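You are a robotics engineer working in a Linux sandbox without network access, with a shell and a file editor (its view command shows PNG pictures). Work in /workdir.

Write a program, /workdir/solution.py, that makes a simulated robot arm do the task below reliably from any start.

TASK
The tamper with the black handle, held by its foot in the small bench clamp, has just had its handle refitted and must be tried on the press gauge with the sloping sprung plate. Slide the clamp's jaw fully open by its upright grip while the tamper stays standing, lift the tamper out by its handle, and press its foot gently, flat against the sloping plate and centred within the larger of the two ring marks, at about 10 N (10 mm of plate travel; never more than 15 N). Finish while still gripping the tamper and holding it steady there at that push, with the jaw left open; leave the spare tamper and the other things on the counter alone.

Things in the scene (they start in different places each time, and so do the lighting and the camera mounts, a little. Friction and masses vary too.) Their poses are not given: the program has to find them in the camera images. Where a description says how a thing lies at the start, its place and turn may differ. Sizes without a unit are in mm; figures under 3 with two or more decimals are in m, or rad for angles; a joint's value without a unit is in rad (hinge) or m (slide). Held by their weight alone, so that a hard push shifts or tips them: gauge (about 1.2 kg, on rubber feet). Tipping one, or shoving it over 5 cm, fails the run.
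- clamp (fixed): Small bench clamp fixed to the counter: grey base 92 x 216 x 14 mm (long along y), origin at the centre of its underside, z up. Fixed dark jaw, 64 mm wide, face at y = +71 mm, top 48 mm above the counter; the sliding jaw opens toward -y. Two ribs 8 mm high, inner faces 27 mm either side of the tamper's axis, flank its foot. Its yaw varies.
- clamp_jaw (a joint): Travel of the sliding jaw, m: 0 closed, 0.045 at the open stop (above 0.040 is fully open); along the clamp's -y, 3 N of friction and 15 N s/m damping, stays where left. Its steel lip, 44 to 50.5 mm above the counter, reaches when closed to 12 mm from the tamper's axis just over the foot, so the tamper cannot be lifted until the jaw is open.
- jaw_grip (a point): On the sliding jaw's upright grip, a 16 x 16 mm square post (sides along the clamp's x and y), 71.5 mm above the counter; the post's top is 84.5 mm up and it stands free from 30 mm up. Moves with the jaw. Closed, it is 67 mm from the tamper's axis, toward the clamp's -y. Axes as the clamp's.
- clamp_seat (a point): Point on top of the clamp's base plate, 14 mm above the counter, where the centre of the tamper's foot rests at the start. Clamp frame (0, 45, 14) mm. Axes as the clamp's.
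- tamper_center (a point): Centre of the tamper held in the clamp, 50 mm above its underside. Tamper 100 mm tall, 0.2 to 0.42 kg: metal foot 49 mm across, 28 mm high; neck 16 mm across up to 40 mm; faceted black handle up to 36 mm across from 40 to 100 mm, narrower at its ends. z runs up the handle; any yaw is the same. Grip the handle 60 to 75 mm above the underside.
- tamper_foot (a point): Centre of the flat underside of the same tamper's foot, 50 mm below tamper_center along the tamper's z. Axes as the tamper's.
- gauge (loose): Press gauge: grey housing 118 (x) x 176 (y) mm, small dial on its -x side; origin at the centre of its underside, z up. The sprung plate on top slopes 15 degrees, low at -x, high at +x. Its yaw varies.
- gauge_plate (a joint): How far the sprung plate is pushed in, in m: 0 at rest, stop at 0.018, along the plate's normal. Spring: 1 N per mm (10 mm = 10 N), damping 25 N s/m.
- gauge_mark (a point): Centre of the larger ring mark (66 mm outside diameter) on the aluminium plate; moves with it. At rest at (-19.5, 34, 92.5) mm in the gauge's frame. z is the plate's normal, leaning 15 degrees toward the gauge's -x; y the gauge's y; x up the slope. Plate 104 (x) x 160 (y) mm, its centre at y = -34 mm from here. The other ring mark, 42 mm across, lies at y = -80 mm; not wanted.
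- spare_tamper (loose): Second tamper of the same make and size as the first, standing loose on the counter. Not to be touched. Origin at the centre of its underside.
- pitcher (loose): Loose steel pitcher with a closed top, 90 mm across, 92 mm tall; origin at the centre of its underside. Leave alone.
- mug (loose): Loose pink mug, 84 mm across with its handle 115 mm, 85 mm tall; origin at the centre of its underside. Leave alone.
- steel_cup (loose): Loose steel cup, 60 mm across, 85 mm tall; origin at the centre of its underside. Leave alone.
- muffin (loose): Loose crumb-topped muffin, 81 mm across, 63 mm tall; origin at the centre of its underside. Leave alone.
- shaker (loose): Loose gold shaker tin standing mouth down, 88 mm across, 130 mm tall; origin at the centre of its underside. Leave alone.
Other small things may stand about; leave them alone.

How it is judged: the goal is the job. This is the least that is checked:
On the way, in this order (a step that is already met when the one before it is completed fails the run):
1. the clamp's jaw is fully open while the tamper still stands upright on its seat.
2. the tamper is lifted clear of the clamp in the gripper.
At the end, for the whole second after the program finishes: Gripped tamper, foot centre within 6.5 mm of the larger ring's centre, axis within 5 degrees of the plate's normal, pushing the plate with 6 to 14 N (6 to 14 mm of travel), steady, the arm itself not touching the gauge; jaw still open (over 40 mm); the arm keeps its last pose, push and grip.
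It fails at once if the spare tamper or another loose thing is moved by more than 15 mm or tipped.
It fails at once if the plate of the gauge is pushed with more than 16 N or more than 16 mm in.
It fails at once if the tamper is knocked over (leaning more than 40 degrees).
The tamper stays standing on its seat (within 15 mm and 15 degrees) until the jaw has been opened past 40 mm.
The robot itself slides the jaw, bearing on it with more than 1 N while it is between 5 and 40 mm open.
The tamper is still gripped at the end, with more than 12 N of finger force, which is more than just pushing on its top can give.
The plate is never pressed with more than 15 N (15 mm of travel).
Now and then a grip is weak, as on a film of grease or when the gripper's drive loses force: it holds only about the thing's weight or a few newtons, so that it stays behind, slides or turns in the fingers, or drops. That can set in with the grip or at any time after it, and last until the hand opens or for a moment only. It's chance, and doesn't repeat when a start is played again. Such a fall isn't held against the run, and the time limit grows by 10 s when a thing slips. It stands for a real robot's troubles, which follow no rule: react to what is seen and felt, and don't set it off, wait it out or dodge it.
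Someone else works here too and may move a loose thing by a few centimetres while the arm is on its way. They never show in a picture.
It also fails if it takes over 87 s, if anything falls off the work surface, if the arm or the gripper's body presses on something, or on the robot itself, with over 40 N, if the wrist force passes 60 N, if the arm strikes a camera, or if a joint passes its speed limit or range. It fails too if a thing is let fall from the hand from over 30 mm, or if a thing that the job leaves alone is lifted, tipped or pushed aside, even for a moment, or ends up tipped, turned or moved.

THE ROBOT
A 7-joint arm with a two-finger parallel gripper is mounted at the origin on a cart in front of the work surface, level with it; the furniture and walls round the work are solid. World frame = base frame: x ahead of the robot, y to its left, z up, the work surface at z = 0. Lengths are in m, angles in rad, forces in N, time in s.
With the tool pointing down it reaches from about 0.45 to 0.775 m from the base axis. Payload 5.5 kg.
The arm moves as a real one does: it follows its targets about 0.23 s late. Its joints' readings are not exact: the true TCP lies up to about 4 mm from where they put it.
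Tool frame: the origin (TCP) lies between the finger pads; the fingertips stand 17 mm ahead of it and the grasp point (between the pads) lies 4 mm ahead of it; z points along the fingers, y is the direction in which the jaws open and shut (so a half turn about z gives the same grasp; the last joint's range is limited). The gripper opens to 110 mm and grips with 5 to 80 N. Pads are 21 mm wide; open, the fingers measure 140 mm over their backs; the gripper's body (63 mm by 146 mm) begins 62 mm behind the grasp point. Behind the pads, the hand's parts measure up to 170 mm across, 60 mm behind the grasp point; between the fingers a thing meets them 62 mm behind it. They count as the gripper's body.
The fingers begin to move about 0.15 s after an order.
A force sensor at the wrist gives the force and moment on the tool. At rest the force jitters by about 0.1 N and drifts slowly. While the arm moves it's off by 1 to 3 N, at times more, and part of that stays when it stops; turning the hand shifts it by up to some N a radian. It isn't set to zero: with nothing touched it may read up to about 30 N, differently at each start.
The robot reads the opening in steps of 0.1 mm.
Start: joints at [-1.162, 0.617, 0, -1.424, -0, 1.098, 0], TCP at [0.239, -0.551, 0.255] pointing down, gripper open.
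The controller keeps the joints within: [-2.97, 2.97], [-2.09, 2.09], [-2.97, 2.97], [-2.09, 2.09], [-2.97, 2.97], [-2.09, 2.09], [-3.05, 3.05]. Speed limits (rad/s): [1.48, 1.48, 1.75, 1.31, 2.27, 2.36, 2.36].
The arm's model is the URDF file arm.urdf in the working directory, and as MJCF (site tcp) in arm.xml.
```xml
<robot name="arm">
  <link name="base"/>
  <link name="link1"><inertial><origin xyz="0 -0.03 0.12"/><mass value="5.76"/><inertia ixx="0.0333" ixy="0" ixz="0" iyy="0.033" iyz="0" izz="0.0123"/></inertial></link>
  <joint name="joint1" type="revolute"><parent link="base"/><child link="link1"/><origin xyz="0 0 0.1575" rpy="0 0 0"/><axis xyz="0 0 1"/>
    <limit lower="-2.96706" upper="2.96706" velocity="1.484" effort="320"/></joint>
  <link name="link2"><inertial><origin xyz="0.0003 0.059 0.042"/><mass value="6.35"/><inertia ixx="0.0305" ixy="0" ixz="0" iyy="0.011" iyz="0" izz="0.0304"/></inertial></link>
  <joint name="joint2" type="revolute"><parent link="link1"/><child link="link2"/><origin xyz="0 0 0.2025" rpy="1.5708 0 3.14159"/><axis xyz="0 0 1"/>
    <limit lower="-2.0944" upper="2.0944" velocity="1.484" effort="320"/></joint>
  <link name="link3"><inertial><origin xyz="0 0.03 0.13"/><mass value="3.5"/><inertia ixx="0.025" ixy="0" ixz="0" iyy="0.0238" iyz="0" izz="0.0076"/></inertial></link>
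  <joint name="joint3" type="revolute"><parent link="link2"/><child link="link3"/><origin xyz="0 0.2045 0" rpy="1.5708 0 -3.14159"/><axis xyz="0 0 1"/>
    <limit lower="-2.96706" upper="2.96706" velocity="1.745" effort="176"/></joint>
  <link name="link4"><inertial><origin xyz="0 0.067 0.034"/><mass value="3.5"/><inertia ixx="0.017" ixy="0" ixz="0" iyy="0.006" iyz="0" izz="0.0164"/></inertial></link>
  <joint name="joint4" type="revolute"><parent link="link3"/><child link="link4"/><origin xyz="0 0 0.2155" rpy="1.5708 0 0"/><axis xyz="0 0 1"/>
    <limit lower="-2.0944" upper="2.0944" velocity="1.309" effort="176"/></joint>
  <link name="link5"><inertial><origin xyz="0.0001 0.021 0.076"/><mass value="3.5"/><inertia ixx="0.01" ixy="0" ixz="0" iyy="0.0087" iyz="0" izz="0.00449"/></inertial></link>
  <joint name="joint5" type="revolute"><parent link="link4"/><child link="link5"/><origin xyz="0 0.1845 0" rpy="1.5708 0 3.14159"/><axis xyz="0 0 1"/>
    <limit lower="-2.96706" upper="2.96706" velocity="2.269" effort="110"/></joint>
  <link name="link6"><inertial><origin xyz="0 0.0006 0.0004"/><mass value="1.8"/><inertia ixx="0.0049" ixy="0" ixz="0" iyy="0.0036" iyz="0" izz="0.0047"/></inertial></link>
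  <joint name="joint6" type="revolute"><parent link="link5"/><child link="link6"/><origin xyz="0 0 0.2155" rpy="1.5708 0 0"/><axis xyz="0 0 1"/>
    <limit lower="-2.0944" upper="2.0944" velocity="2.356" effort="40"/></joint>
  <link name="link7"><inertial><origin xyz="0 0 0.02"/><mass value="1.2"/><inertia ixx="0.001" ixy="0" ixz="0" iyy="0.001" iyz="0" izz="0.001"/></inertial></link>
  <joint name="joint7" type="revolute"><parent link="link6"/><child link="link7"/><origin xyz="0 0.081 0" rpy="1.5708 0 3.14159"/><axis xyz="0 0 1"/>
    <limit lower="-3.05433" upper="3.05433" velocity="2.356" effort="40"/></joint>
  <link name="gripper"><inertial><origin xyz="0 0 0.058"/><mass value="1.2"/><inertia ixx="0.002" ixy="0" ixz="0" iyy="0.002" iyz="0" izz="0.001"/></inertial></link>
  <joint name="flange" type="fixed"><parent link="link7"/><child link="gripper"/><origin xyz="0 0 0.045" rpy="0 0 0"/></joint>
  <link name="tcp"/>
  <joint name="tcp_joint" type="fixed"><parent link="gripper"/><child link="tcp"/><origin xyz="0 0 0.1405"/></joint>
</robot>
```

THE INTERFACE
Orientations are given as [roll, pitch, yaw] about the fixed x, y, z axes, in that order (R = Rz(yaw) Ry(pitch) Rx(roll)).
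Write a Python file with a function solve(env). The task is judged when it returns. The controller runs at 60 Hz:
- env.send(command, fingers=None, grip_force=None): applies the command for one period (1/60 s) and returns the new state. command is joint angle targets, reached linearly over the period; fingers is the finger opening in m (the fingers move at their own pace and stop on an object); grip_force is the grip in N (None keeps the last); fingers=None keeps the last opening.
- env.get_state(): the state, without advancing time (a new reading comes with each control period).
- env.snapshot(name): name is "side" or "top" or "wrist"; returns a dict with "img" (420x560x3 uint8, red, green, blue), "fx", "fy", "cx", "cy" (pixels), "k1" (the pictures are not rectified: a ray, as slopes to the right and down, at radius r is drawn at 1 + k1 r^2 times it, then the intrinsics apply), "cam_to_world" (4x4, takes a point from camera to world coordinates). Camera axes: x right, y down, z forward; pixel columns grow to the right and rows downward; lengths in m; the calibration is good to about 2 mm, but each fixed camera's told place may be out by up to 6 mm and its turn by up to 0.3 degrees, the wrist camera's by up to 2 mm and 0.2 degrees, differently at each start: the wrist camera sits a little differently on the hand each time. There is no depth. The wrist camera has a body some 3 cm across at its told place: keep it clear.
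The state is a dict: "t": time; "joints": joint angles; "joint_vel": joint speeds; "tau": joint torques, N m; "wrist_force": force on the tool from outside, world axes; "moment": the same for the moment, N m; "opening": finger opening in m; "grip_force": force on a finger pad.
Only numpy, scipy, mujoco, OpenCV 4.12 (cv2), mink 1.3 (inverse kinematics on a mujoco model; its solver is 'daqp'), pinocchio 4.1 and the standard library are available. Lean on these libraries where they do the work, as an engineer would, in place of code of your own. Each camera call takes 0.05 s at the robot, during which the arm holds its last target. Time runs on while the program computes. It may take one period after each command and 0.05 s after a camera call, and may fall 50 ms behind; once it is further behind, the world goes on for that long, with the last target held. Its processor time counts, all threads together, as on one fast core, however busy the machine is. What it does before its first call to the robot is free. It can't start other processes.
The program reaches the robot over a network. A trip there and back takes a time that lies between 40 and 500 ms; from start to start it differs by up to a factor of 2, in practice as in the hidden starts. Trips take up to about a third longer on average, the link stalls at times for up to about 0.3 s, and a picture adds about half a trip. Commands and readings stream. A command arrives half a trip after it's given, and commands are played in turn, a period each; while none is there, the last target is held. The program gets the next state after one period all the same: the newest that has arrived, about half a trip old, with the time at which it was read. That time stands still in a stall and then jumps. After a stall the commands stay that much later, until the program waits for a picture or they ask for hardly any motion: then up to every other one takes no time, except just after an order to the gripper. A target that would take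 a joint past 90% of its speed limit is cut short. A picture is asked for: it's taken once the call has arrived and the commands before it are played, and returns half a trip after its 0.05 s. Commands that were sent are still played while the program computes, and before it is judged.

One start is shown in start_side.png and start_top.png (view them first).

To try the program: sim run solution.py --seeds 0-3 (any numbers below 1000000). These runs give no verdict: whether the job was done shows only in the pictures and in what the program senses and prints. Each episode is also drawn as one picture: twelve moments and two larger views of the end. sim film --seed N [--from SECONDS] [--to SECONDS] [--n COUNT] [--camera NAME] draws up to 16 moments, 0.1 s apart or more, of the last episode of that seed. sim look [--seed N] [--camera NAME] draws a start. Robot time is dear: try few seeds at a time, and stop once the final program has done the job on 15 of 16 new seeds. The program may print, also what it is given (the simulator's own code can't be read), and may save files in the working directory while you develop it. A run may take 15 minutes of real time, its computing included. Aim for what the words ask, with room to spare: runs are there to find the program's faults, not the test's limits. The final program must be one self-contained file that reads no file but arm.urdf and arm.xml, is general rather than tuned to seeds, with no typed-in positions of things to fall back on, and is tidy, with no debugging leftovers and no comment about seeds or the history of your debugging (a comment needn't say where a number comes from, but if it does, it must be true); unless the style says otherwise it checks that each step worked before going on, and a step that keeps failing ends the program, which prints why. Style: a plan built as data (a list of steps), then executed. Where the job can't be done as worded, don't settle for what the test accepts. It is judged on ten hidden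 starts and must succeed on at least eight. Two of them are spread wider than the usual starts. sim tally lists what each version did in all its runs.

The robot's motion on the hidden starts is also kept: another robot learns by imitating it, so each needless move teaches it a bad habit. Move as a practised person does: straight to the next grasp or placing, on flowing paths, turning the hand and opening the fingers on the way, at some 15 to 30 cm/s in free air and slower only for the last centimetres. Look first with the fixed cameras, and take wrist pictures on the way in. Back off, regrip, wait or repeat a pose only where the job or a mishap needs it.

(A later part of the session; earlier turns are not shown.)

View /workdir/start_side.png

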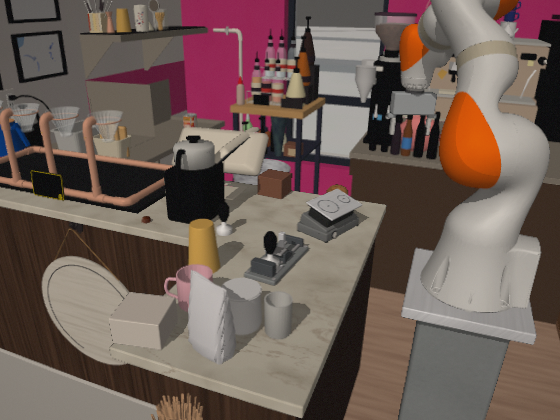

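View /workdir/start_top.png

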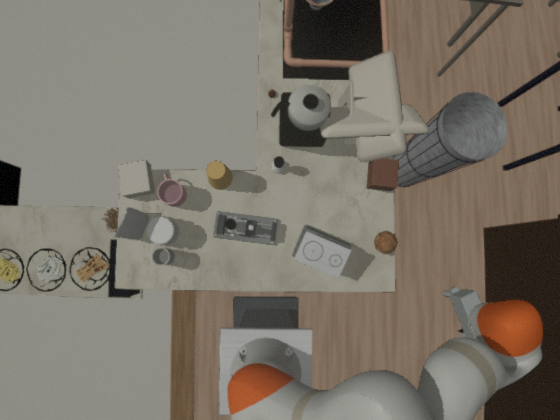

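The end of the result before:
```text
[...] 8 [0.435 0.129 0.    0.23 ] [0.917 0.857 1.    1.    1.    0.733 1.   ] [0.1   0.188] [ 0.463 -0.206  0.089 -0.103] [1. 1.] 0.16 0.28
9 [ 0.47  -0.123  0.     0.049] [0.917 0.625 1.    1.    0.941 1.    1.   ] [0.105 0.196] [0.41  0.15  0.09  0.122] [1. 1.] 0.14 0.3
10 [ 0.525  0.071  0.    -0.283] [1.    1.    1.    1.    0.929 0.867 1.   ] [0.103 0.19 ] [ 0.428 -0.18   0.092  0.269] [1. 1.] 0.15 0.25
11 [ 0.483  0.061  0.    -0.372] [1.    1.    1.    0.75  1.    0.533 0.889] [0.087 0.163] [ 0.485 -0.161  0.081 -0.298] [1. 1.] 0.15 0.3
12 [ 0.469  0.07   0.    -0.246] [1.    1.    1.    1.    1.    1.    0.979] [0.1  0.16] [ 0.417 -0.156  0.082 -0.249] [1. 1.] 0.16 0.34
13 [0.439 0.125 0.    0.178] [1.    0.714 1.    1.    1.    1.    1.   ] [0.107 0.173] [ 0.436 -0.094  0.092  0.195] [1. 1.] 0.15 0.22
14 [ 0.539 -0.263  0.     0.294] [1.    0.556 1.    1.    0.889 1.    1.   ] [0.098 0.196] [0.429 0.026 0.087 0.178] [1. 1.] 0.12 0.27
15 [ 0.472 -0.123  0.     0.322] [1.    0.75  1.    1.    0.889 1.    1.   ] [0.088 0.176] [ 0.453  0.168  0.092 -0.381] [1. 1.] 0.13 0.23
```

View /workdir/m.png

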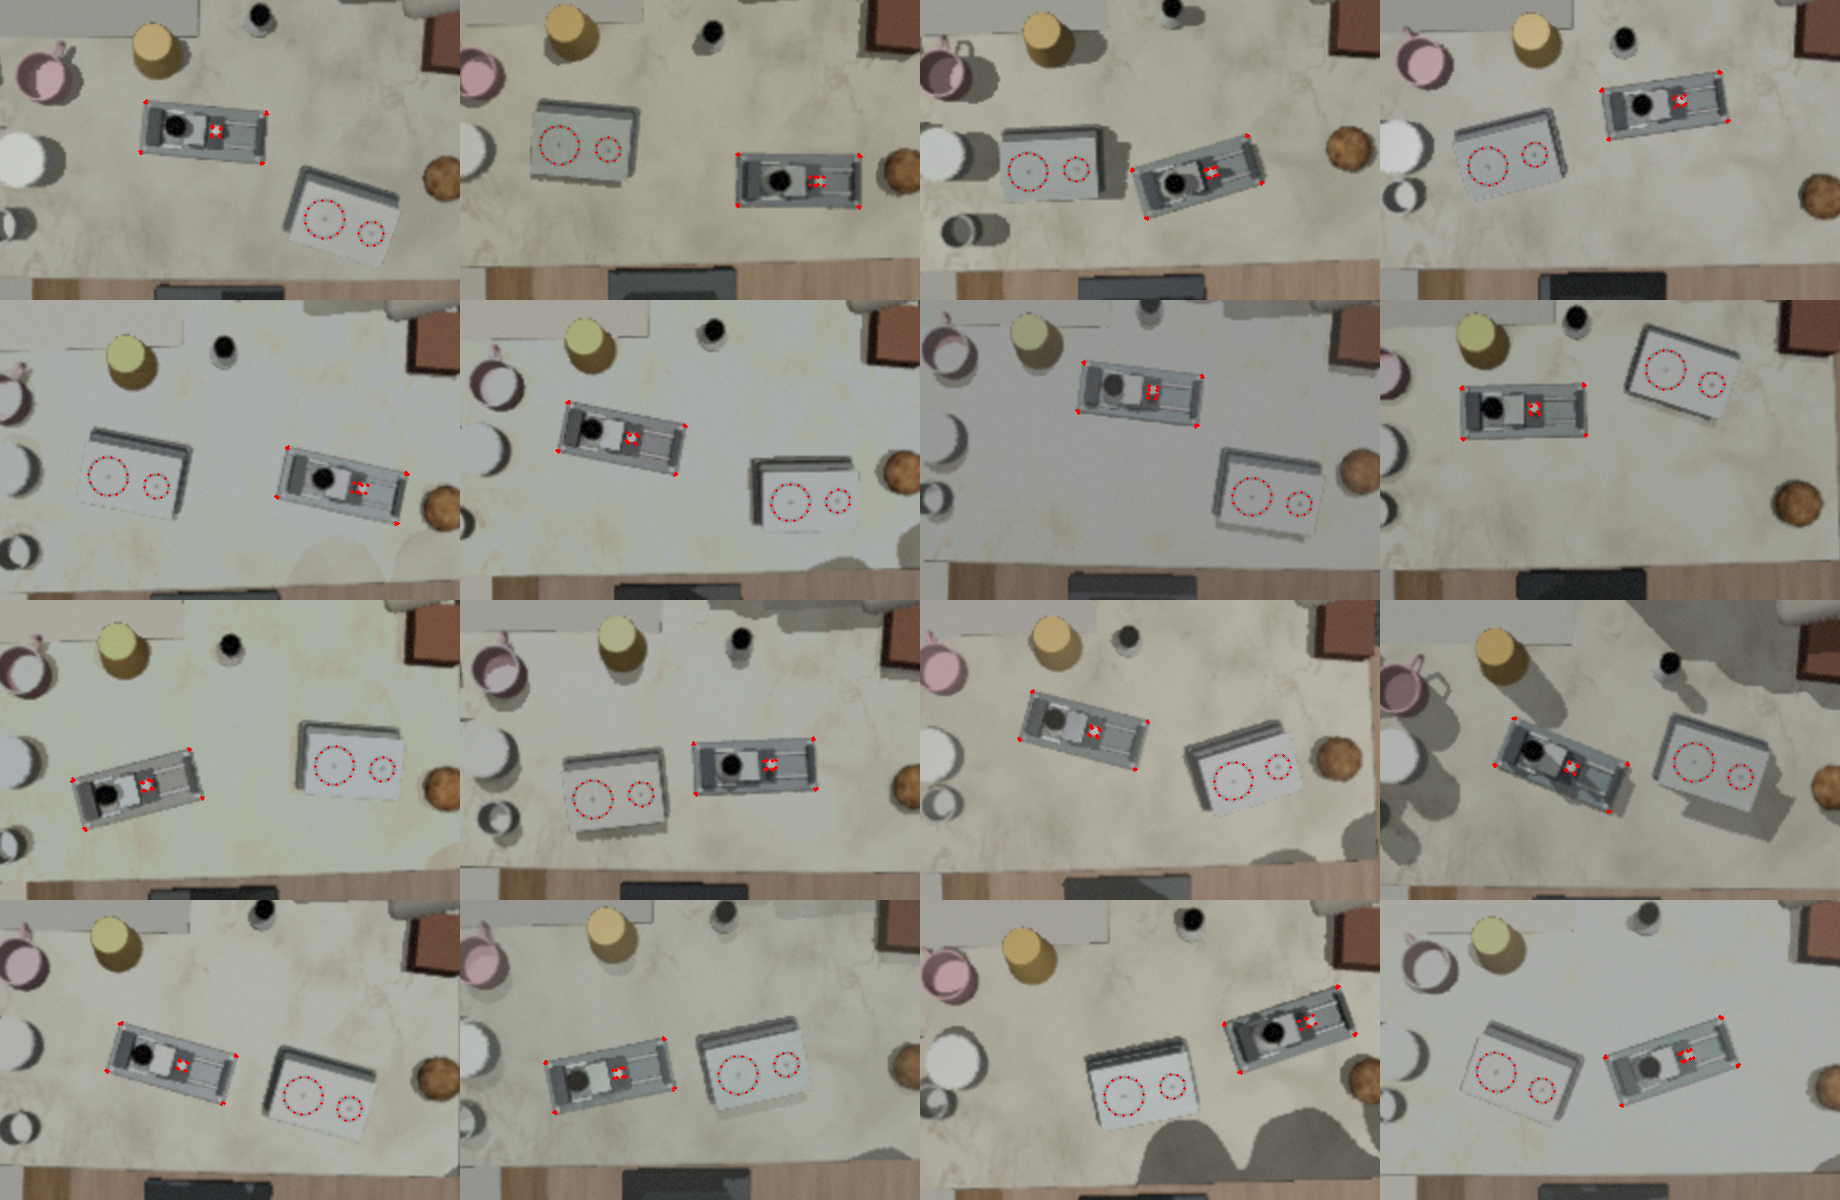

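```bash
cd /workdir; cat > solution.py <<'E'
"""Open the bench clamp, lift the tamper out and press it on the gauge's sloping plate.

The overhead camera finds the clamp and the gauge; the wrist camera measures them again from close by.
The hand grips the tamper leaning away from the robot, so that it is near upright, and within the
elbow's range, once the tamper is tilted to the plate. The steps are listed in PLAN at the end.
"""
import itertools
from collections import Counter, namedtuple

import cv2
import mink
import mujoco
import numpy as np
from scipy.ndimage import convolve1d
from scipy.optimize import least_squares
from scipy.spatial.transform import Rotation

cv2.setNumThreads(1)

MM = 1e-3
RATE = 60
UP = np.array([0.0, 0.0, 1.0])


class Mishap(Exception):
    """A step did not work; resume names the step to go on with, if it is not the same one."""

    def __init__(self, why, resume=None):
        super().__init__(why)
        self.resume = resume


# ---------------------------------------------------------------- geometry

def frame(position=(0, 0, 0), turn=(0, 0, 0)):
    """4x4 pose from a position and a rotation vector."""
    pose = np.eye(4)
    pose[:3, :3] = cv2.Rodrigues(np.array(turn, float))[0]
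    pose[:3, 3] = position
    return pose


def place(pose, points):
    return np.asarray(points) @ pose[:3, :3].T + pose[:3, 3]


def raised(pose, height):
    return frame(UP * height) @ pose


def spun(points, yaws):
    """One copy of the points for each yaw."""
    return points @ Rotation.from_rotvec(np.outer(yaws, -UP)).as_matrix()


def angle_between(a, b):
    return np.arccos(np.clip(a @ b, -1, 1))


def block(x, y, z, bevel=0.0):
    """Corner points of a bevelled box given by its extents in mm."""
    middle, half = np.mean([x, y, z], 1), np.ptp([x, y, z], 1) / 2
    signs = np.array(list(itertools.product((-1, 1), repeat=3)))
    return MM * np.vstack([middle + signs * (half - bevel * (1 - axis)) for axis in np.eye(3)])


def lathe(profile, count=24):
    """Points of a turned shape given as (height, radius) pairs in mm."""
    a = np.linspace(0, 2 * np.pi, count, endpoint=False)
    return MM * np.vstack([np.c_[r * np.cos(a), r * np.sin(a), np.full(count, z)] for z, r in profile])


# ---------------------------------------------------------------- shapes of the things, each in its own frame

DARK, BRIGHT, EITHER = 1, -1, 0  # how a part looks against what lies behind it

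HANDLE = lathe([(40, 7), (49, 11.2), (61, 16.5), (85, 17.6), (100, 8.8)])
FOOT = lathe([(0, 24.5), (14, 24.5), (28, 10)])

SEAT = MM * np.array([0, 45, 14])
POST = MM * np.array([0, -22, 73])
JAW_STOP = 0.045
JAW_PARTS = [block((-8, 8), (-30, -14), (30, 84.5), 1.5),
             block((-25, 25), (-3, 33), (44, 50.5), 0.5),
             block((-28, 28), (-33, 19), (14, 31), 1.5)]
FIXED_PARTS = [block((-32, 32), (71, 94.5), (14, 48), 1.5),
               block((-32, 32), (-102, -90), (14, 35), 1.5),
               block((-46, 46), (-108, 108), (0, 14), 3)]
CLAMP_SHADES = [DARK, BRIGHT, EITHER, DARK, DARK, DARK, DARK]

SLOPE = np.radians(15)
MARK_HEIGHT = 0.0925
PLATE_RATE = 1000.0  # N/m
LARGE_RING, SMALL_RING = lathe([(0, 32.0)], 60), lathe([(0, 20.0)], 40)
RINGS = np.vstack([LARGE_RING, SMALL_RING - [0, 0.080, 0]])
RING_OUTWARD = np.vstack([lathe([(0, 1 / MM)], 60), lathe([(0, 1 / MM)], 40)])

WORK_AREA = ((0.28, 0.82), (-0.50, 0.50))


def level_pose(x):
    """Pose from (x, y, z, yaw)."""
    return frame(x[:3], UP * x[3])


def plate_pose(x):
    """Pose of the larger ring from its (x, y, z, yaw)."""
    return level_pose(x) @ frame(turn=(0, -SLOPE, 0))


def clamp_parts(x):
    """The clamp and the tamper's handle, from (x, y, z, yaw, jaw travel)."""
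    pose = level_pose(x)
    return [place(pose, p) for p in [HANDLE + SEAT] + [p - [0, x[4], 0] for p in JAW_PARTS] + FIXED_PARTS]


def tamper_parts(pose):
    return [place(pose, HANDLE), place(pose, FOOT)]


def hand_parts(pose, opening):
    half = opening / 2 / MM
    return [place(pose, p) for p in (block((-12, 12), (half - 1, half + 17), (-60, 18)),
                                     block((-12, 12), (-half - 17, 1 - half), (-60, 18)),
                                     block((-33, 33), (-85, 85), (-85, -57)))]


# ---------------------------------------------------------------- vision

def sample(image, uv, outside=0):
    return cv2.remap(image, uv.astype(np.float32), None, cv2.INTER_LINEAR, borderValue=outside)


class View:
    """A calibrated picture in log brightness, where an edge is as strong in shadow as in light."""

    def __init__(self, shot):
        self.pose, self.k1 = shot["cam_to_world"], shot["k1"]
        self.focal = np.array([shot["fx"], shot["fy"]])
        self.centre = np.array([shot["cx"], shot["cy"]])
        grey = cv2.cvtColor(shot["img"], cv2.COLOR_RGB2GRAY).astype(np.float32)
        self.tone = np.log(cv2.GaussianBlur(grey, (0, 0), 0.6) + 25)
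        self.hidden = np.ones(grey.shape, np.uint8)
        self.hidden[4:-4, 4:-4] = 0

    def project(self, points):
        local = (points - self.pose[:3, 3]) @ self.pose[:3, :3]
        ray = local[..., :2] / np.maximum(local[..., 2:], 0.01)
        r2 = np.minimum(ray[..., :1] ** 2 + ray[..., 1:] ** 2, 2.0)
        return ray * (1 + self.k1 * r2) * self.focal + self.centre

    def cover(self, parts, mask=None):
        """Mark the pixels behind convex parts as hidden."""
        mask = self.hidden if mask is None else mask
        for points in parts:
            hull = cv2.convexHull(np.round(self.project(points)).astype(np.int32))
            cv2.fillConvexPoly(mask, hull, 1)
            cv2.polylines(mask, [hull], True, 1, 4)

    def chart(self, image, area, height, cell):
        """The image redrawn on a level plane, and the world point of each cell."""
        x, y = np.meshgrid(*(np.arange(low, high, cell) for low, high in area), indexing="ij")
        points = np.dstack([x, y, np.full_like(x, height)])
        return sample(image, self.project(points), float(image.mean())), points


class Outline:
    """Sample points along the visible silhouettes of convex parts, listed front to back."""

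    def __init__(self, view, parts, shades, spacing=3.0):
        mask, rows, first = view.hidden.copy(), [], 0
        for index, points in enumerate(parts):
            uv = view.project(points)
            hull = cv2.convexHull(uv.astype(np.float32), returnPoints=False).ravel()
            after = np.roll(hull, -1)
            side = uv[after] - uv[hull]
            length = np.linalg.norm(side, axis=1) + 1e-9
            ends = np.cumsum(length)
            along = np.arange(0, ends[-1], spacing)
            k = np.searchsorted(ends, along)
            blend = (1 - (ends[k] - along) / length[k])[:, None]
            seen = sample(mask, (uv[hull[k]] + blend * side[k])[None], 1)[0] == 0
            k, blend = k[seen], blend[seen]
            normal = side[k][:, ::-1] * [1, -1] / length[k, None]
            rows.append((first + hull[k], first + after[k], blend, normal, np.full(len(k), index)))
            view.cover([points], mask)
            first += len(points)
        self.a, self.b, self.blend, self.normal, self.part = (np.concatenate(c) for c in zip(*rows))
        if len(self.part) < 10:
            raise Mishap("the thing looked for is out of the picture")
        self.view, self.shade = view, np.array(shades)[self.part]

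    def pixels(self, parts):
        cloud = np.vstack(parts)
        return self.view.project(cloud[self.a] * (1 - self.blend) + cloud[self.b] * self.blend)

    def contrast(self, uv, width=1.0):
        """Edge strength across the outline, for rows of trial pixels."""
        step = sample(self.view.tone, uv + width * self.normal) - sample(self.view.tone, uv - width * self.normal)
        return np.where(self.shade == EITHER, abs(step), step * self.shade)


def best_trial(view, model, shades, trials, width=2.0):
    """Of the trial parameters, those whose silhouettes lie on the strongest edges."""
    outline = Outline(view, model(np.mean(trials, 0)), shades, 5.0)
    contrast = outline.contrast(np.array([outline.pixels(model(x)) for x in trials]), width)
    return np.array(trials[np.clip(contrast, -0.1, 0.3).sum(1).argmax()])


def strongest(response, offsets):
    """Sub-pixel offset and height of the peak in each column, near ones preferred."""
    k = np.argmax(response[1:-1] * (1 - 0.5 * (offsets[1:-1, None] / offsets[-1]) ** 2), 0) + 1
    a, b, c = (response[k + d, np.arange(len(k))] for d in (-1, 0, 1))
    shift = np.clip(0.5 * (a - c) / np.minimum(a - 2 * b + c, -1e-6), -1, 1)
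    return offsets[k] + shift * (offsets[1] - offsets[0]), b


def robust_fit(misses, weight, x, guess, spread, scale):
    """Minimise the pixel misses, with a loose pull toward the guess."""
    return least_squares(lambda p: np.r_[misses(p) * weight, 0.5 * (p - guess) / spread], x,
                         loss="cauchy", f_scale=scale, x_scale=spread, max_nfev=6).x


def fit_parts(view, model, shades, guess, spread, reaches):
    """Fit model(x) -> convex parts to the picture's edges. Returns x and the share of each outline found."""
    x = guess = np.array(guess, float)
    for reach in reaches:
        parts = model(x)
        outline = Outline(view, parts, shades)
        uv, offsets = outline.pixels(parts), np.arange(-reach, reach + 0.1, 0.5)
        shift, strength = strongest(outline.contrast(uv + offsets[:, None, None] * outline.normal), offsets)
        weight = np.clip((strength - 0.04) / 0.15, 0, 1)

        def misses(p):
            return ((outline.pixels(model(p)) - uv) * outline.normal).sum(1) - shift
        x = robust_fit(misses, weight, x, guess, np.array(spread), reach / 4)
    found = np.bincount(outline.part, (abs(misses(x)) < 1.5) & (weight > 0.2), len(parts))
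    return x, found / np.maximum(np.bincount(outline.part, minlength=len(parts)), 1)


def peaks(score, points, count):
    rows, cols = np.nonzero(score >= cv2.dilate(score, np.ones((9, 9))))
    best = np.argsort(-score[rows, cols])[:count]
    return points[rows[best], cols[best]]


def dark_spots(view, height, count):
    """Places where something like the black handle shows at the given height."""
    tone, points = view.chart(view.tone, WORK_AREA, height, 0.003)
    return peaks(cv2.GaussianBlur(tone, (0, 0), 9) - cv2.GaussianBlur(tone, (0, 0), 3), points, count)


def find_clamp(view):
    """Search the overhead picture for the base's outline round a black handle."""
    yaws = np.radians(np.arange(-180, 180, 3))
    seat = SEAT * [1, 1, 0]

    def rim(margin):
        sides = [(s * (0.046 + margin), y, 0.012) for s in (-1, 1) for y in np.linspace(-0.1, 0.1, 20)]
        ends = [(x, s * (0.108 + margin), 0.012) for s in (-1, 1) for x in np.linspace(-0.04, 0.04, 9)]
        return spun(np.array(sides + ends) - seat, yaws)
    inner, outer, trials = rim(-0.006), rim(0.006), []
    for spot in dark_spots(view, 0.095, 12) * [1, 1, 0]:
        contrast = sample(view.tone, view.project(spot + outer)) - sample(view.tone, view.project(spot + inner))
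        score = np.clip(contrast, -0.2, 0.2).mean(1)
        yaw = yaws[score.argmax()]
        trials.append((score.max(), [*(spot - place(frame(turn=UP * yaw), seat)), yaw, 0]))
    x, found = fit_parts(view, clamp_parts, CLAMP_SHADES, max(trials)[1], (0.01, 0.01, 1e-4, 0.1, 1e-4), (3, 2))
    if min(found[0], found[-1]) < 0.6:
        raise Mishap("no clamp with a tamper in it is to be seen")
    return x


def jaw_travel(view, clamp):
    """How far the jaw is open, on a clamp whose pose is known."""
    def model(x):
        return clamp_parts([*clamp[:4], x[0]])[:4]
    scores = []
    for travel in np.arange(0, JAW_STOP + MM, 1.5 * MM):
        outline = Outline(view, model([travel]), CLAMP_SHADES, 4.0)
        contrast = outline.contrast(outline.pixels(model([travel]))[None], 1.5)[0]
        scores.append((np.clip(contrast, -0.1, 0.3)[outline.part > 0].mean(), travel))
    return fit_parts(view, model, CLAMP_SHADES, [max(scores)[1]], [0.005], (3,))[0][0]


def measure_clamp(view, guess):
    """Refine the clamp's pose in a wrist picture."""
    steps = np.arange(-18, 19, 3) * MM
    x = best_trial(view, clamp_parts, CLAMP_SHADES, [guess + [dx, dy, 0, 0, 0] for dx in steps for dy in steps], 3.0)
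    x, found = fit_parts(view, clamp_parts, CLAMP_SHADES, x, (0.01, 0.01, 0.003, 0.05, 0.002), (6, 3, 2))
    print('  clamp', x, found)
    if found[0] < 0.6 or found[-1] < 0.5:
        raise Mishap("the clamp with its tamper does not show in the wrist picture")
    return x


def find_rings(view, area, yaws, line, give):
    """Search for the two ring marks, drawn under `line` pixels wide, and fit the larger one's (x, y, z, yaw)."""
    kernel = cv2.getStructuringElement(cv2.MORPH_RECT, (2 * line + 1,) * 2)
    lines = np.minimum(cv2.morphologyEx(view.tone, cv2.MORPH_BLACKHAT, kernel), 0.15) * (view.hidden == 0)
    cell = 0.0025
    flat, points = view.chart(lines, area, MARK_HEIGHT, cell)
    middle, eye = points.mean((0, 1)), view.pose[:3, 3]
    rays = place(plate_pose([*middle, np.mean(yaws)]), LARGE_RING) - eye
    drawn = eye + rays * (MARK_HEIGHT - eye[2]) / rays[:, 2:] - middle
    stamp = np.zeros((45, 45), np.float32)
    cv2.polylines(stamp, [np.round(16 * (drawn[:, 1::-1] / cell + 22)).astype(np.int32)], True, 1, shift=4)
    stamp = cv2.GaussianBlur(stamp, (0, 0), 0.6) - cv2.GaussianBlur(stamp, (0, 0), 2.0)
    shapes = [spun(place(plate_pose(np.zeros(4)), RINGS + d * RING_OUTWARD), yaws) for d in (0, 0.007, -0.007)]
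    lines = cv2.GaussianBlur(lines, (0, 0), line / 3)
    trials = []
    for spot in peaks(cv2.filter2D(flat, -1, stamp), points, 5):
        on, outside, inside = (sample(lines, view.project(spot + shape)) for shape in shapes)
        score = (on - (outside + inside) / 2).mean(1)
        trials.append((score.max(), [*spot, yaws[score.argmax()]]))
    return fit_rings(view, max(trials)[1], line, give)


def fit_rings(view, guess, line, give):
    """Fit the larger ring's (x, y, z, yaw) to the drawn lines; give is how uncertain the height is."""
    x = guess = np.array(guess)
    for reach in (2 * line, line, 2):
        uv = view.project(place(plate_pose(x), RINGS))
        normal = view.project(place(plate_pose(x), RINGS + MM * RING_OUTWARD)) - uv
        normal /= np.linalg.norm(normal, axis=1, keepdims=True)
        offsets = np.arange(-reach, reach + 0.1, 0.5)
        on, outside, inside = (sample(view.tone, uv + (offsets + d)[:, None, None] * normal) for d in (0, line, -line))
        shift, strength = strongest(np.minimum(outside, inside) - on, offsets)
        weight = np.clip((strength - 0.02) / 0.08, 0, 1) * (sample(view.hidden, uv[None], 1)[0] == 0)

        def misses(p):
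            return ((view.project(place(plate_pose(p), RINGS)) - uv) * normal).sum(1) - shift
        x = robust_fit(misses, weight, x, guess, np.array([0.01, 0.01, give, 0.1]), reach / 4)
    large, small = np.split((abs(misses(x)) < 1) & (weight > 0.2), [len(LARGE_RING)])
    print('  rings', x, large.mean(), small.mean())
    if large.mean() < 0.25 or small.mean() < 0.4:
        raise Mishap("the gauge's ring marks are not to be seen")
    return x


def measure_held_tamper(view, hand, held):
    """The tamper's pose in the hand, allowing for a slide or a turn between the pads."""
    pivot = frame(UP * GRIP_HEIGHT)

    def moved(x):
        return held @ pivot @ frame(x[:3], (0, x[3], 0)) @ np.linalg.inv(pivot)

    def model(x):
        return tamper_parts(hand @ moved(x))
    x, found = fit_parts(view, model, (DARK, EITHER), np.zeros(4), (0.004, 0.002, 0.004, 0.05), (8, 4, 2))
    print('  held', x, found)
    return moved(x)


# ---------------------------------------------------------------- the arm

FAST, BRISK, SLOW = 0.30, 0.18, 0.06  # m/s
TURN_RATE = 0.9  # rad/s
GRASP_AHEAD = 0.004
Leg = namedtuple("Leg", "pose speed fingers swing", defaults=(None, False))


class Arm:
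    """Streams smooth tool paths to the robot and keeps its newest state."""

    def __init__(self, env):
        model = mujoco.MjModel.from_xml_path("arm.xml")
        self.planned, self.measured = mink.Configuration(model), mink.Configuration(model)
        self.tool_task = mink.FrameTask("tcp", "site", position_cost=1.0, orientation_cost=0.3)
        self.elbow_up = mink.PostureTask(model, cost=[0, 0, 0.02, 0, 0, 0, 0])
        self.elbow_up.set_target(np.zeros(7))
        self.limits = [mink.ConfigurationLimit(model, min_distance_from_limits=0.01),
                       mink.VelocityLimit(model, {f"joint{i + 1}": 0.8 * v for i, v in
                                                  enumerate((1.48, 1.48, 1.75, 1.31, 2.27, 2.36, 2.36))})]
        self.env = env
        self.state = env.get_state()
        self.planned.update(self.state["joints"])
        self.target = self.pose()
        self.mount = np.linalg.inv(self.target) @ env.snapshot("wrist")["cam_to_world"]
        self.fingers = self.grip = None

    def pose(self):
        self.measured.update(self.state["joints"])
        return self.measured.get_transform_frame_to_world("tcp", "site").as_matrix()

    def step(self, target):
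        """Command one period toward a tool pose."""
        self.target = target
        self.tool_task.set_target(mink.SE3.from_matrix(target))
        velocity = mink.solve_ik(self.planned, [self.tool_task, self.elbow_up], 1 / RATE, "daqp", 1e-6,
                                 limits=self.limits)
        self.planned.integrate_inplace(velocity, 1 / RATE)
        self.state = self.env.send(self.planned.q, fingers=self.fingers, grip_force=self.grip)

    def hold(self, seconds, until=lambda: False):
        """Keep the pose for a time, or until the condition is met. Returns whether it was."""
        for _ in range(round(seconds * RATE)):
            self.step(self.target)
            if until():
                return True
        return False

    def arrived(self, within=0.5 * MM):
        return np.linalg.norm(self.pose()[:3, 3] - self.target[:3, 3]) < within

    def move(self, *legs, watch=lambda: None):
        """Run through the legs in one motion, with the start, the corners and the stop rounded off.

        A leg is straight, or with swing set curves round the base. watch is called every period.
        """
        window = np.hanning(23)
        pad = len(window) // 2
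        origin = Rotation.from_matrix(self.target[:3, :3])
        last = np.r_[self.target[:3, 3], 0, 0, 0]
        path, orders = [last] * pad, {}
        for leg in legs:
            goal = np.r_[leg.pose[:3, 3], (Rotation.from_matrix(leg.pose[:3, :3]) * origin.inv()).as_rotvec()]
            seconds = max(np.linalg.norm((goal - last)[:3]) / leg.speed, np.linalg.norm((goal - last)[3:]) / TURN_RATE)
            line = np.linspace(last, goal, int(seconds * RATE) + 2)
            if leg.swing:
                radius = np.linspace(np.hypot(*last[:2]), np.hypot(*goal[:2]), len(line))
                bearing = np.linspace(np.arctan2(last[1], last[0]), np.arctan2(goal[1], goal[0]), len(line))
                line[:, 0], line[:, 1] = radius * np.cos(bearing), radius * np.sin(bearing)
            if leg.fingers is not None:
                orders[len(path)] = leg.fingers
            path += list(line[1:])
            last = goal
        path = convolve1d(np.array(path + [last] * pad), window / window.sum(), axis=0, mode="nearest")
        for index, point in enumerate(path):
            self.fingers = orders.get(index, self.fingers)
            self.step(frame(point[:3], point[3:]) @ frame(turn=origin.as_rotvec()))
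            watch()

    def look(self):
        """A wrist picture with the hand masked out, and the tool pose it was taken at."""
        view = View(self.env.snapshot("wrist"))
        self.state = self.env.get_state()
        hand = view.pose @ np.linalg.inv(self.mount)
        view.cover(hand_parts(hand, self.state["opening"]))
        return view, hand


def grasp_pose(height, heading=0.0, lean=0.0):
    """Tool pose that grips a point on a frame's z axis from above, the wrist leaning toward the heading."""
    return frame(UP * height, UP * heading) @ frame(turn=(0, np.pi + lean, 0)) @ frame(-UP * GRASP_AHEAD)


def elbow_room(hand):
    """How much nearer the wrist could come to the shoulder before the elbow is fully bent."""
    return np.linalg.norm(place(hand, -0.2665 * UP) - 0.36 * UP) - 0.417


def facing_out(yaw, position):
    """The yaw or its half turn, whichever points away from the base."""
    bearing = np.arctan2(position[1], position[0])
    return bearing + (yaw - bearing + np.pi / 2) % np.pi - np.pi / 2


# ---------------------------------------------------------------- the job

GRIP_HEIGHT = 0.070  # above the tamper's underside
POST_GRIP, HANDLE_GRIP = 15.0, 50.0  # N
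POST_OPENING, HANDLE_OPENING = 0.040, 0.062
PUSH = 10.0  # N
HOVER = 0.045  # of the foot over the plate
CARRY_HEIGHT = 0.150  # of the foot over the counter


class Job:
    """What is known about the scene, and the steps that act on it."""

    def __init__(self, env):
        self.env, self.arm = env, Arm(env)
        self.clamp = None  # (x, y, z, yaw, jaw travel)
        self.gauge = None  # (x, y, z, yaw) of the larger ring
        self.tamper = None  # its pose while it stands
        self.held = None  # its pose in the hand while it is gripped
        self.width = None  # finger opening on the handle

    def survey(self):
        view = View(self.env.snapshot("top"))
        self.clamp = find_clamp(view)
        self.gauge = find_rings(view, WORK_AREA, np.radians(np.arange(-180, 180, 4)), 2, 1e-4)

    def post_pose(self, travel):
        point = place(level_pose(self.clamp), POST - [0, travel, 0])
        return frame(point) @ grasp_pose(0, facing_out(self.clamp[3], self.clamp))

    def approach_clamp(self):
        self.arm.move(Leg(raised(self.post_pose(0), 0.105), FAST, POST_OPENING, swing=True))
        view, _ = self.arm.look()
        self.clamp = measure_clamp(view, self.clamp)
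        self.tamper = frame(place(level_pose(self.clamp), SEAT), UP * facing_out(self.clamp[3], self.clamp))

    def grip_post(self):
        arm, pose = self.arm, self.post_pose(self.clamp[4])
        arm.move(Leg(raised(pose, 0.045), BRISK), Leg(raised(pose, 0.015), BRISK), Leg(pose, SLOW))
        arm.fingers, arm.grip = 0.0, POST_GRIP
        arm.hold(1.5, lambda: arm.state["opening"] < 0.020)

    def slide_jaw(self):
        arm = self.arm
        arm.move(Leg(self.post_pose(JAW_STOP - 0.006), SLOW), Leg(self.post_pose(JAW_STOP + 0.0015), SLOW / 2))
        arm.hold(1.0, arm.arrived)
        arm.fingers = POST_OPENING
        arm.hold(0.15)

    def choose_lean(self):
        """The least lean that leaves the elbow room at the gauge, even if that is moved a little."""
        for lean in np.radians(np.arange(12, 41)):
            spare = 0.030 if lean < np.radians(24) else 0.003
            if elbow_room(plate_pose(self.gauge) @ grasp_pose(GRIP_HEIGHT - 0.010, 0, lean)) > spare:
                return lean
        raise Mishap("the gauge is too near the robot to be pressed")

    def grip_tamper(self):
        arm = self.arm
        pose = self.tamper @ grasp_pose(GRIP_HEIGHT, 0, self.choose_lean())
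        above = raised(pose, 0.068)
        clear = raised(arm.target, above[2, 3] - arm.target[2, 3])
        arm.move(Leg(clear, BRISK), Leg(above, BRISK, HANDLE_OPENING), Leg(raised(pose, 0.015), BRISK), Leg(pose, SLOW))
        arm.hold(0.1)
        arm.fingers, arm.grip = 0.0, HANDLE_GRIP
        arm.hold(0.35)
        view, hand = arm.look()
        print('  jaw', jaw_travel(view, self.clamp), np.degrees(self.choose_lean()))
        self.held = measure_held_tamper(view, hand, np.linalg.inv(hand) @ self.tamper)
        arm.hold(1.0, lambda: arm.state["grip_force"] > 0.8 * HANDLE_GRIP)
        self.width = arm.state["opening"]

    def press_pose(self, depth):
        return plate_pose(self.gauge) @ frame(-UP * depth) @ np.linalg.inv(self.held)

    def carry(self):
        arm = self.arm
        start, hover = arm.target, self.press_pose(-HOVER)
        lift = CARRY_HEIGHT - self.tamper[2, 3]
        arm.move(Leg(raised(start, 0.015), SLOW), Leg(raised(start, lift), BRISK),
                 Leg(self.press_pose(-HOVER - 0.015), FAST, swing=True), Leg(hover, BRISK))

    def aim(self):
        view, hand = self.arm.look()
        self.held = measure_held_tamper(view, hand, self.held)
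        view.cover(tamper_parts(hand @ self.held))
        area = [(c - 0.11, c + 0.11) for c in self.gauge[:2]]
        self.gauge = find_rings(view, area, self.gauge[3] + np.radians(np.arange(-30, 31, 2)), 4, 0.003)

    def press(self):
        arm, plate = self.arm, plate_pose(self.gauge)
        normal, readings = plate[:3, 2], []
        arm.move(Leg(self.press_pose(-0.020), 0.12), Leg(self.press_pose(-0.004), SLOW), Leg(self.press_pose(0.005), SLOW / 2),
                 watch=lambda: readings.append(arm.state["wrist_force"] @ normal))
        zero = np.median(readings[:20])
        depth, steady = 0.005, 0
        for _ in range(4 * RATE):
            force = arm.state["wrist_force"] @ normal - zero
            reached = (plate[:3, 3] - (arm.pose() @ self.held)[:3, 3]) @ normal
            goal = reached + (PUSH - force) / PLATE_RATE if force > 1.5 else 0.008
            depth += np.clip(0.15 * (goal - depth), -0.02 / RATE, 0.02 / RATE)
            arm.step(self.press_pose(depth))
            steady = steady + 1 if abs(force - PUSH) < 0.8 else 0
            if steady > 10:
                break
        print('  press', force, reached, depth)

    def confirm(self):
        view, hand = self.arm.look()
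        tamper = hand @ measure_held_tamper(view, hand, self.held)
        view.cover(tamper_parts(tamper))
        pressed = np.r_[place(plate_pose(self.gauge), -UP * PUSH / PLATE_RATE), self.gauge[3]]
        ring = fit_rings(view, pressed, 4, 0.004)
        print('  final', place(np.linalg.inv(plate_pose(ring)), tamper[:3, 3]), place(np.linalg.inv(plate_pose(self.gauge)), ring[:3]))


PLAN = [
    ("survey", Job.survey),
    ("approach the clamp", Job.approach_clamp),
    ("grip the post", Job.grip_post),
    ("slide the jaw", Job.slide_jaw),
    ("grip the tamper", Job.grip_tamper),
    ("carry", Job.carry),
    ("aim", Job.aim),
    ("press", Job.press),
    ("confirm", Job.confirm),
]


def solve(env):
    job = Job(env)
    for name, action in PLAN:
        print(name, round(job.arm.state["t"], 2))
        action(job)
E
cat > rec.txt <<'E'

# ---- dev recorder
import pickle as _p, hashlib as _h, traceback as _tb
np.set_printoptions(precision=4,suppress=True,linewidth=170)
class _Rec:
    def __init__(s,e): s.e=e; s.log=[]; s.shots=[]
    def get_state(s): return s.e.get_state()
    def send(s,c,fingers=None,grip_force=None):
        r=s.e.send(c,fingers=fingers,grip_force=grip_force); s.log.append((np.array(c),fingers,r)); return r
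    def snapshot(s,n):
        r=s.e.snapshot(n); s.shots.append((n,r,s.e.get_state(),len(s.log))); return r
_solve=solve
def solve(env):
    r=_Rec(env)
    try: _solve(r)
    except Exception: print(_tb.format_exc())
    print('end',r.log[-1][2]['t'] if r.log else 0)
    extra(r) if 'extra' in globals() else None
    tag=_h.md5([s for s in r.shots if s[0]=='top'][0][1]['cam_to_world'].tobytes()).hexdigest()[:6]
    _p.dump((r.log,r.shots),open('data/run_%s.pkl'%tag,'wb')); print('TAG',tag)
E
cat > go.sh <<'E'
#!/bin/bash
cat solution.py rec.txt $2 > dev.py
sim run dev.py --seeds $1 > last.txt; cat last.txt
python - <<'P'
import re,os
for l in open('last.txt'):
    m=re.match(r'seed (\d+):',l)
    if m: s=m[1]
    m=re.search(r'TAG (\w+)',l)
    if m: os.rename(f'data/run_{m[1]}.pkl',f'data/r{s}.pkl')
P
E
chmod +x go.sh; ./go.sh 0
```

```text
seed 0: ran (16.95 s, 0.14 s of it while the program computed)
  peaks (forces smoothed over 0.04 s; joint_speed as a share of its limit): {'wrist_N': 36.49, 'joint_speed': 0.6}
  printed:
    survey 0.0
      rings [ 0.3909 -0.1653  0.0925 -0.3033] 1.0 1.0
    approach the clamp 0.0
      clamp [ 0.5276  0.0315 -0.0003 -0.0765 -0.0002] [1.     0.7429 0.76   0.5676 0.9362 0.9434 0.9829]
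    grip the post 3.57
    slide the jaw 5.18
    grip the tamper 7.62
      jaw 0.04686218017325234 23.0
      held [0.0104 0.     0.0071 0.1016] [0.8462 0.7639]
    carry 10.47
    aim 12.88
      held [-0.0003  0.0002 -0.0004 -0.002 ] [0.8462 0.3889]
      rings [ 0.3827 -0.1647  0.0924 -0.2868] 0.55 1.0
    press 13.28
      press 10.684090540322831 0.0033461728524528944 0.0028217372776896633
    confirm 15.11
      held [0.0049 0.0009 0.006  0.0152] [0.88   0.2533]
      rings [ 0.3853 -0.1657  0.0827 -0.2863] 0.5833333333333334 1.0
      final [0.0068 0.0007 0.0127] [ 0.0001 -0.0002 -0.0101]
    end 15.1083
    TAG e1ab09
seed 0 drawn, picture: /workdir/pics/film_20_0.png
1 run
```

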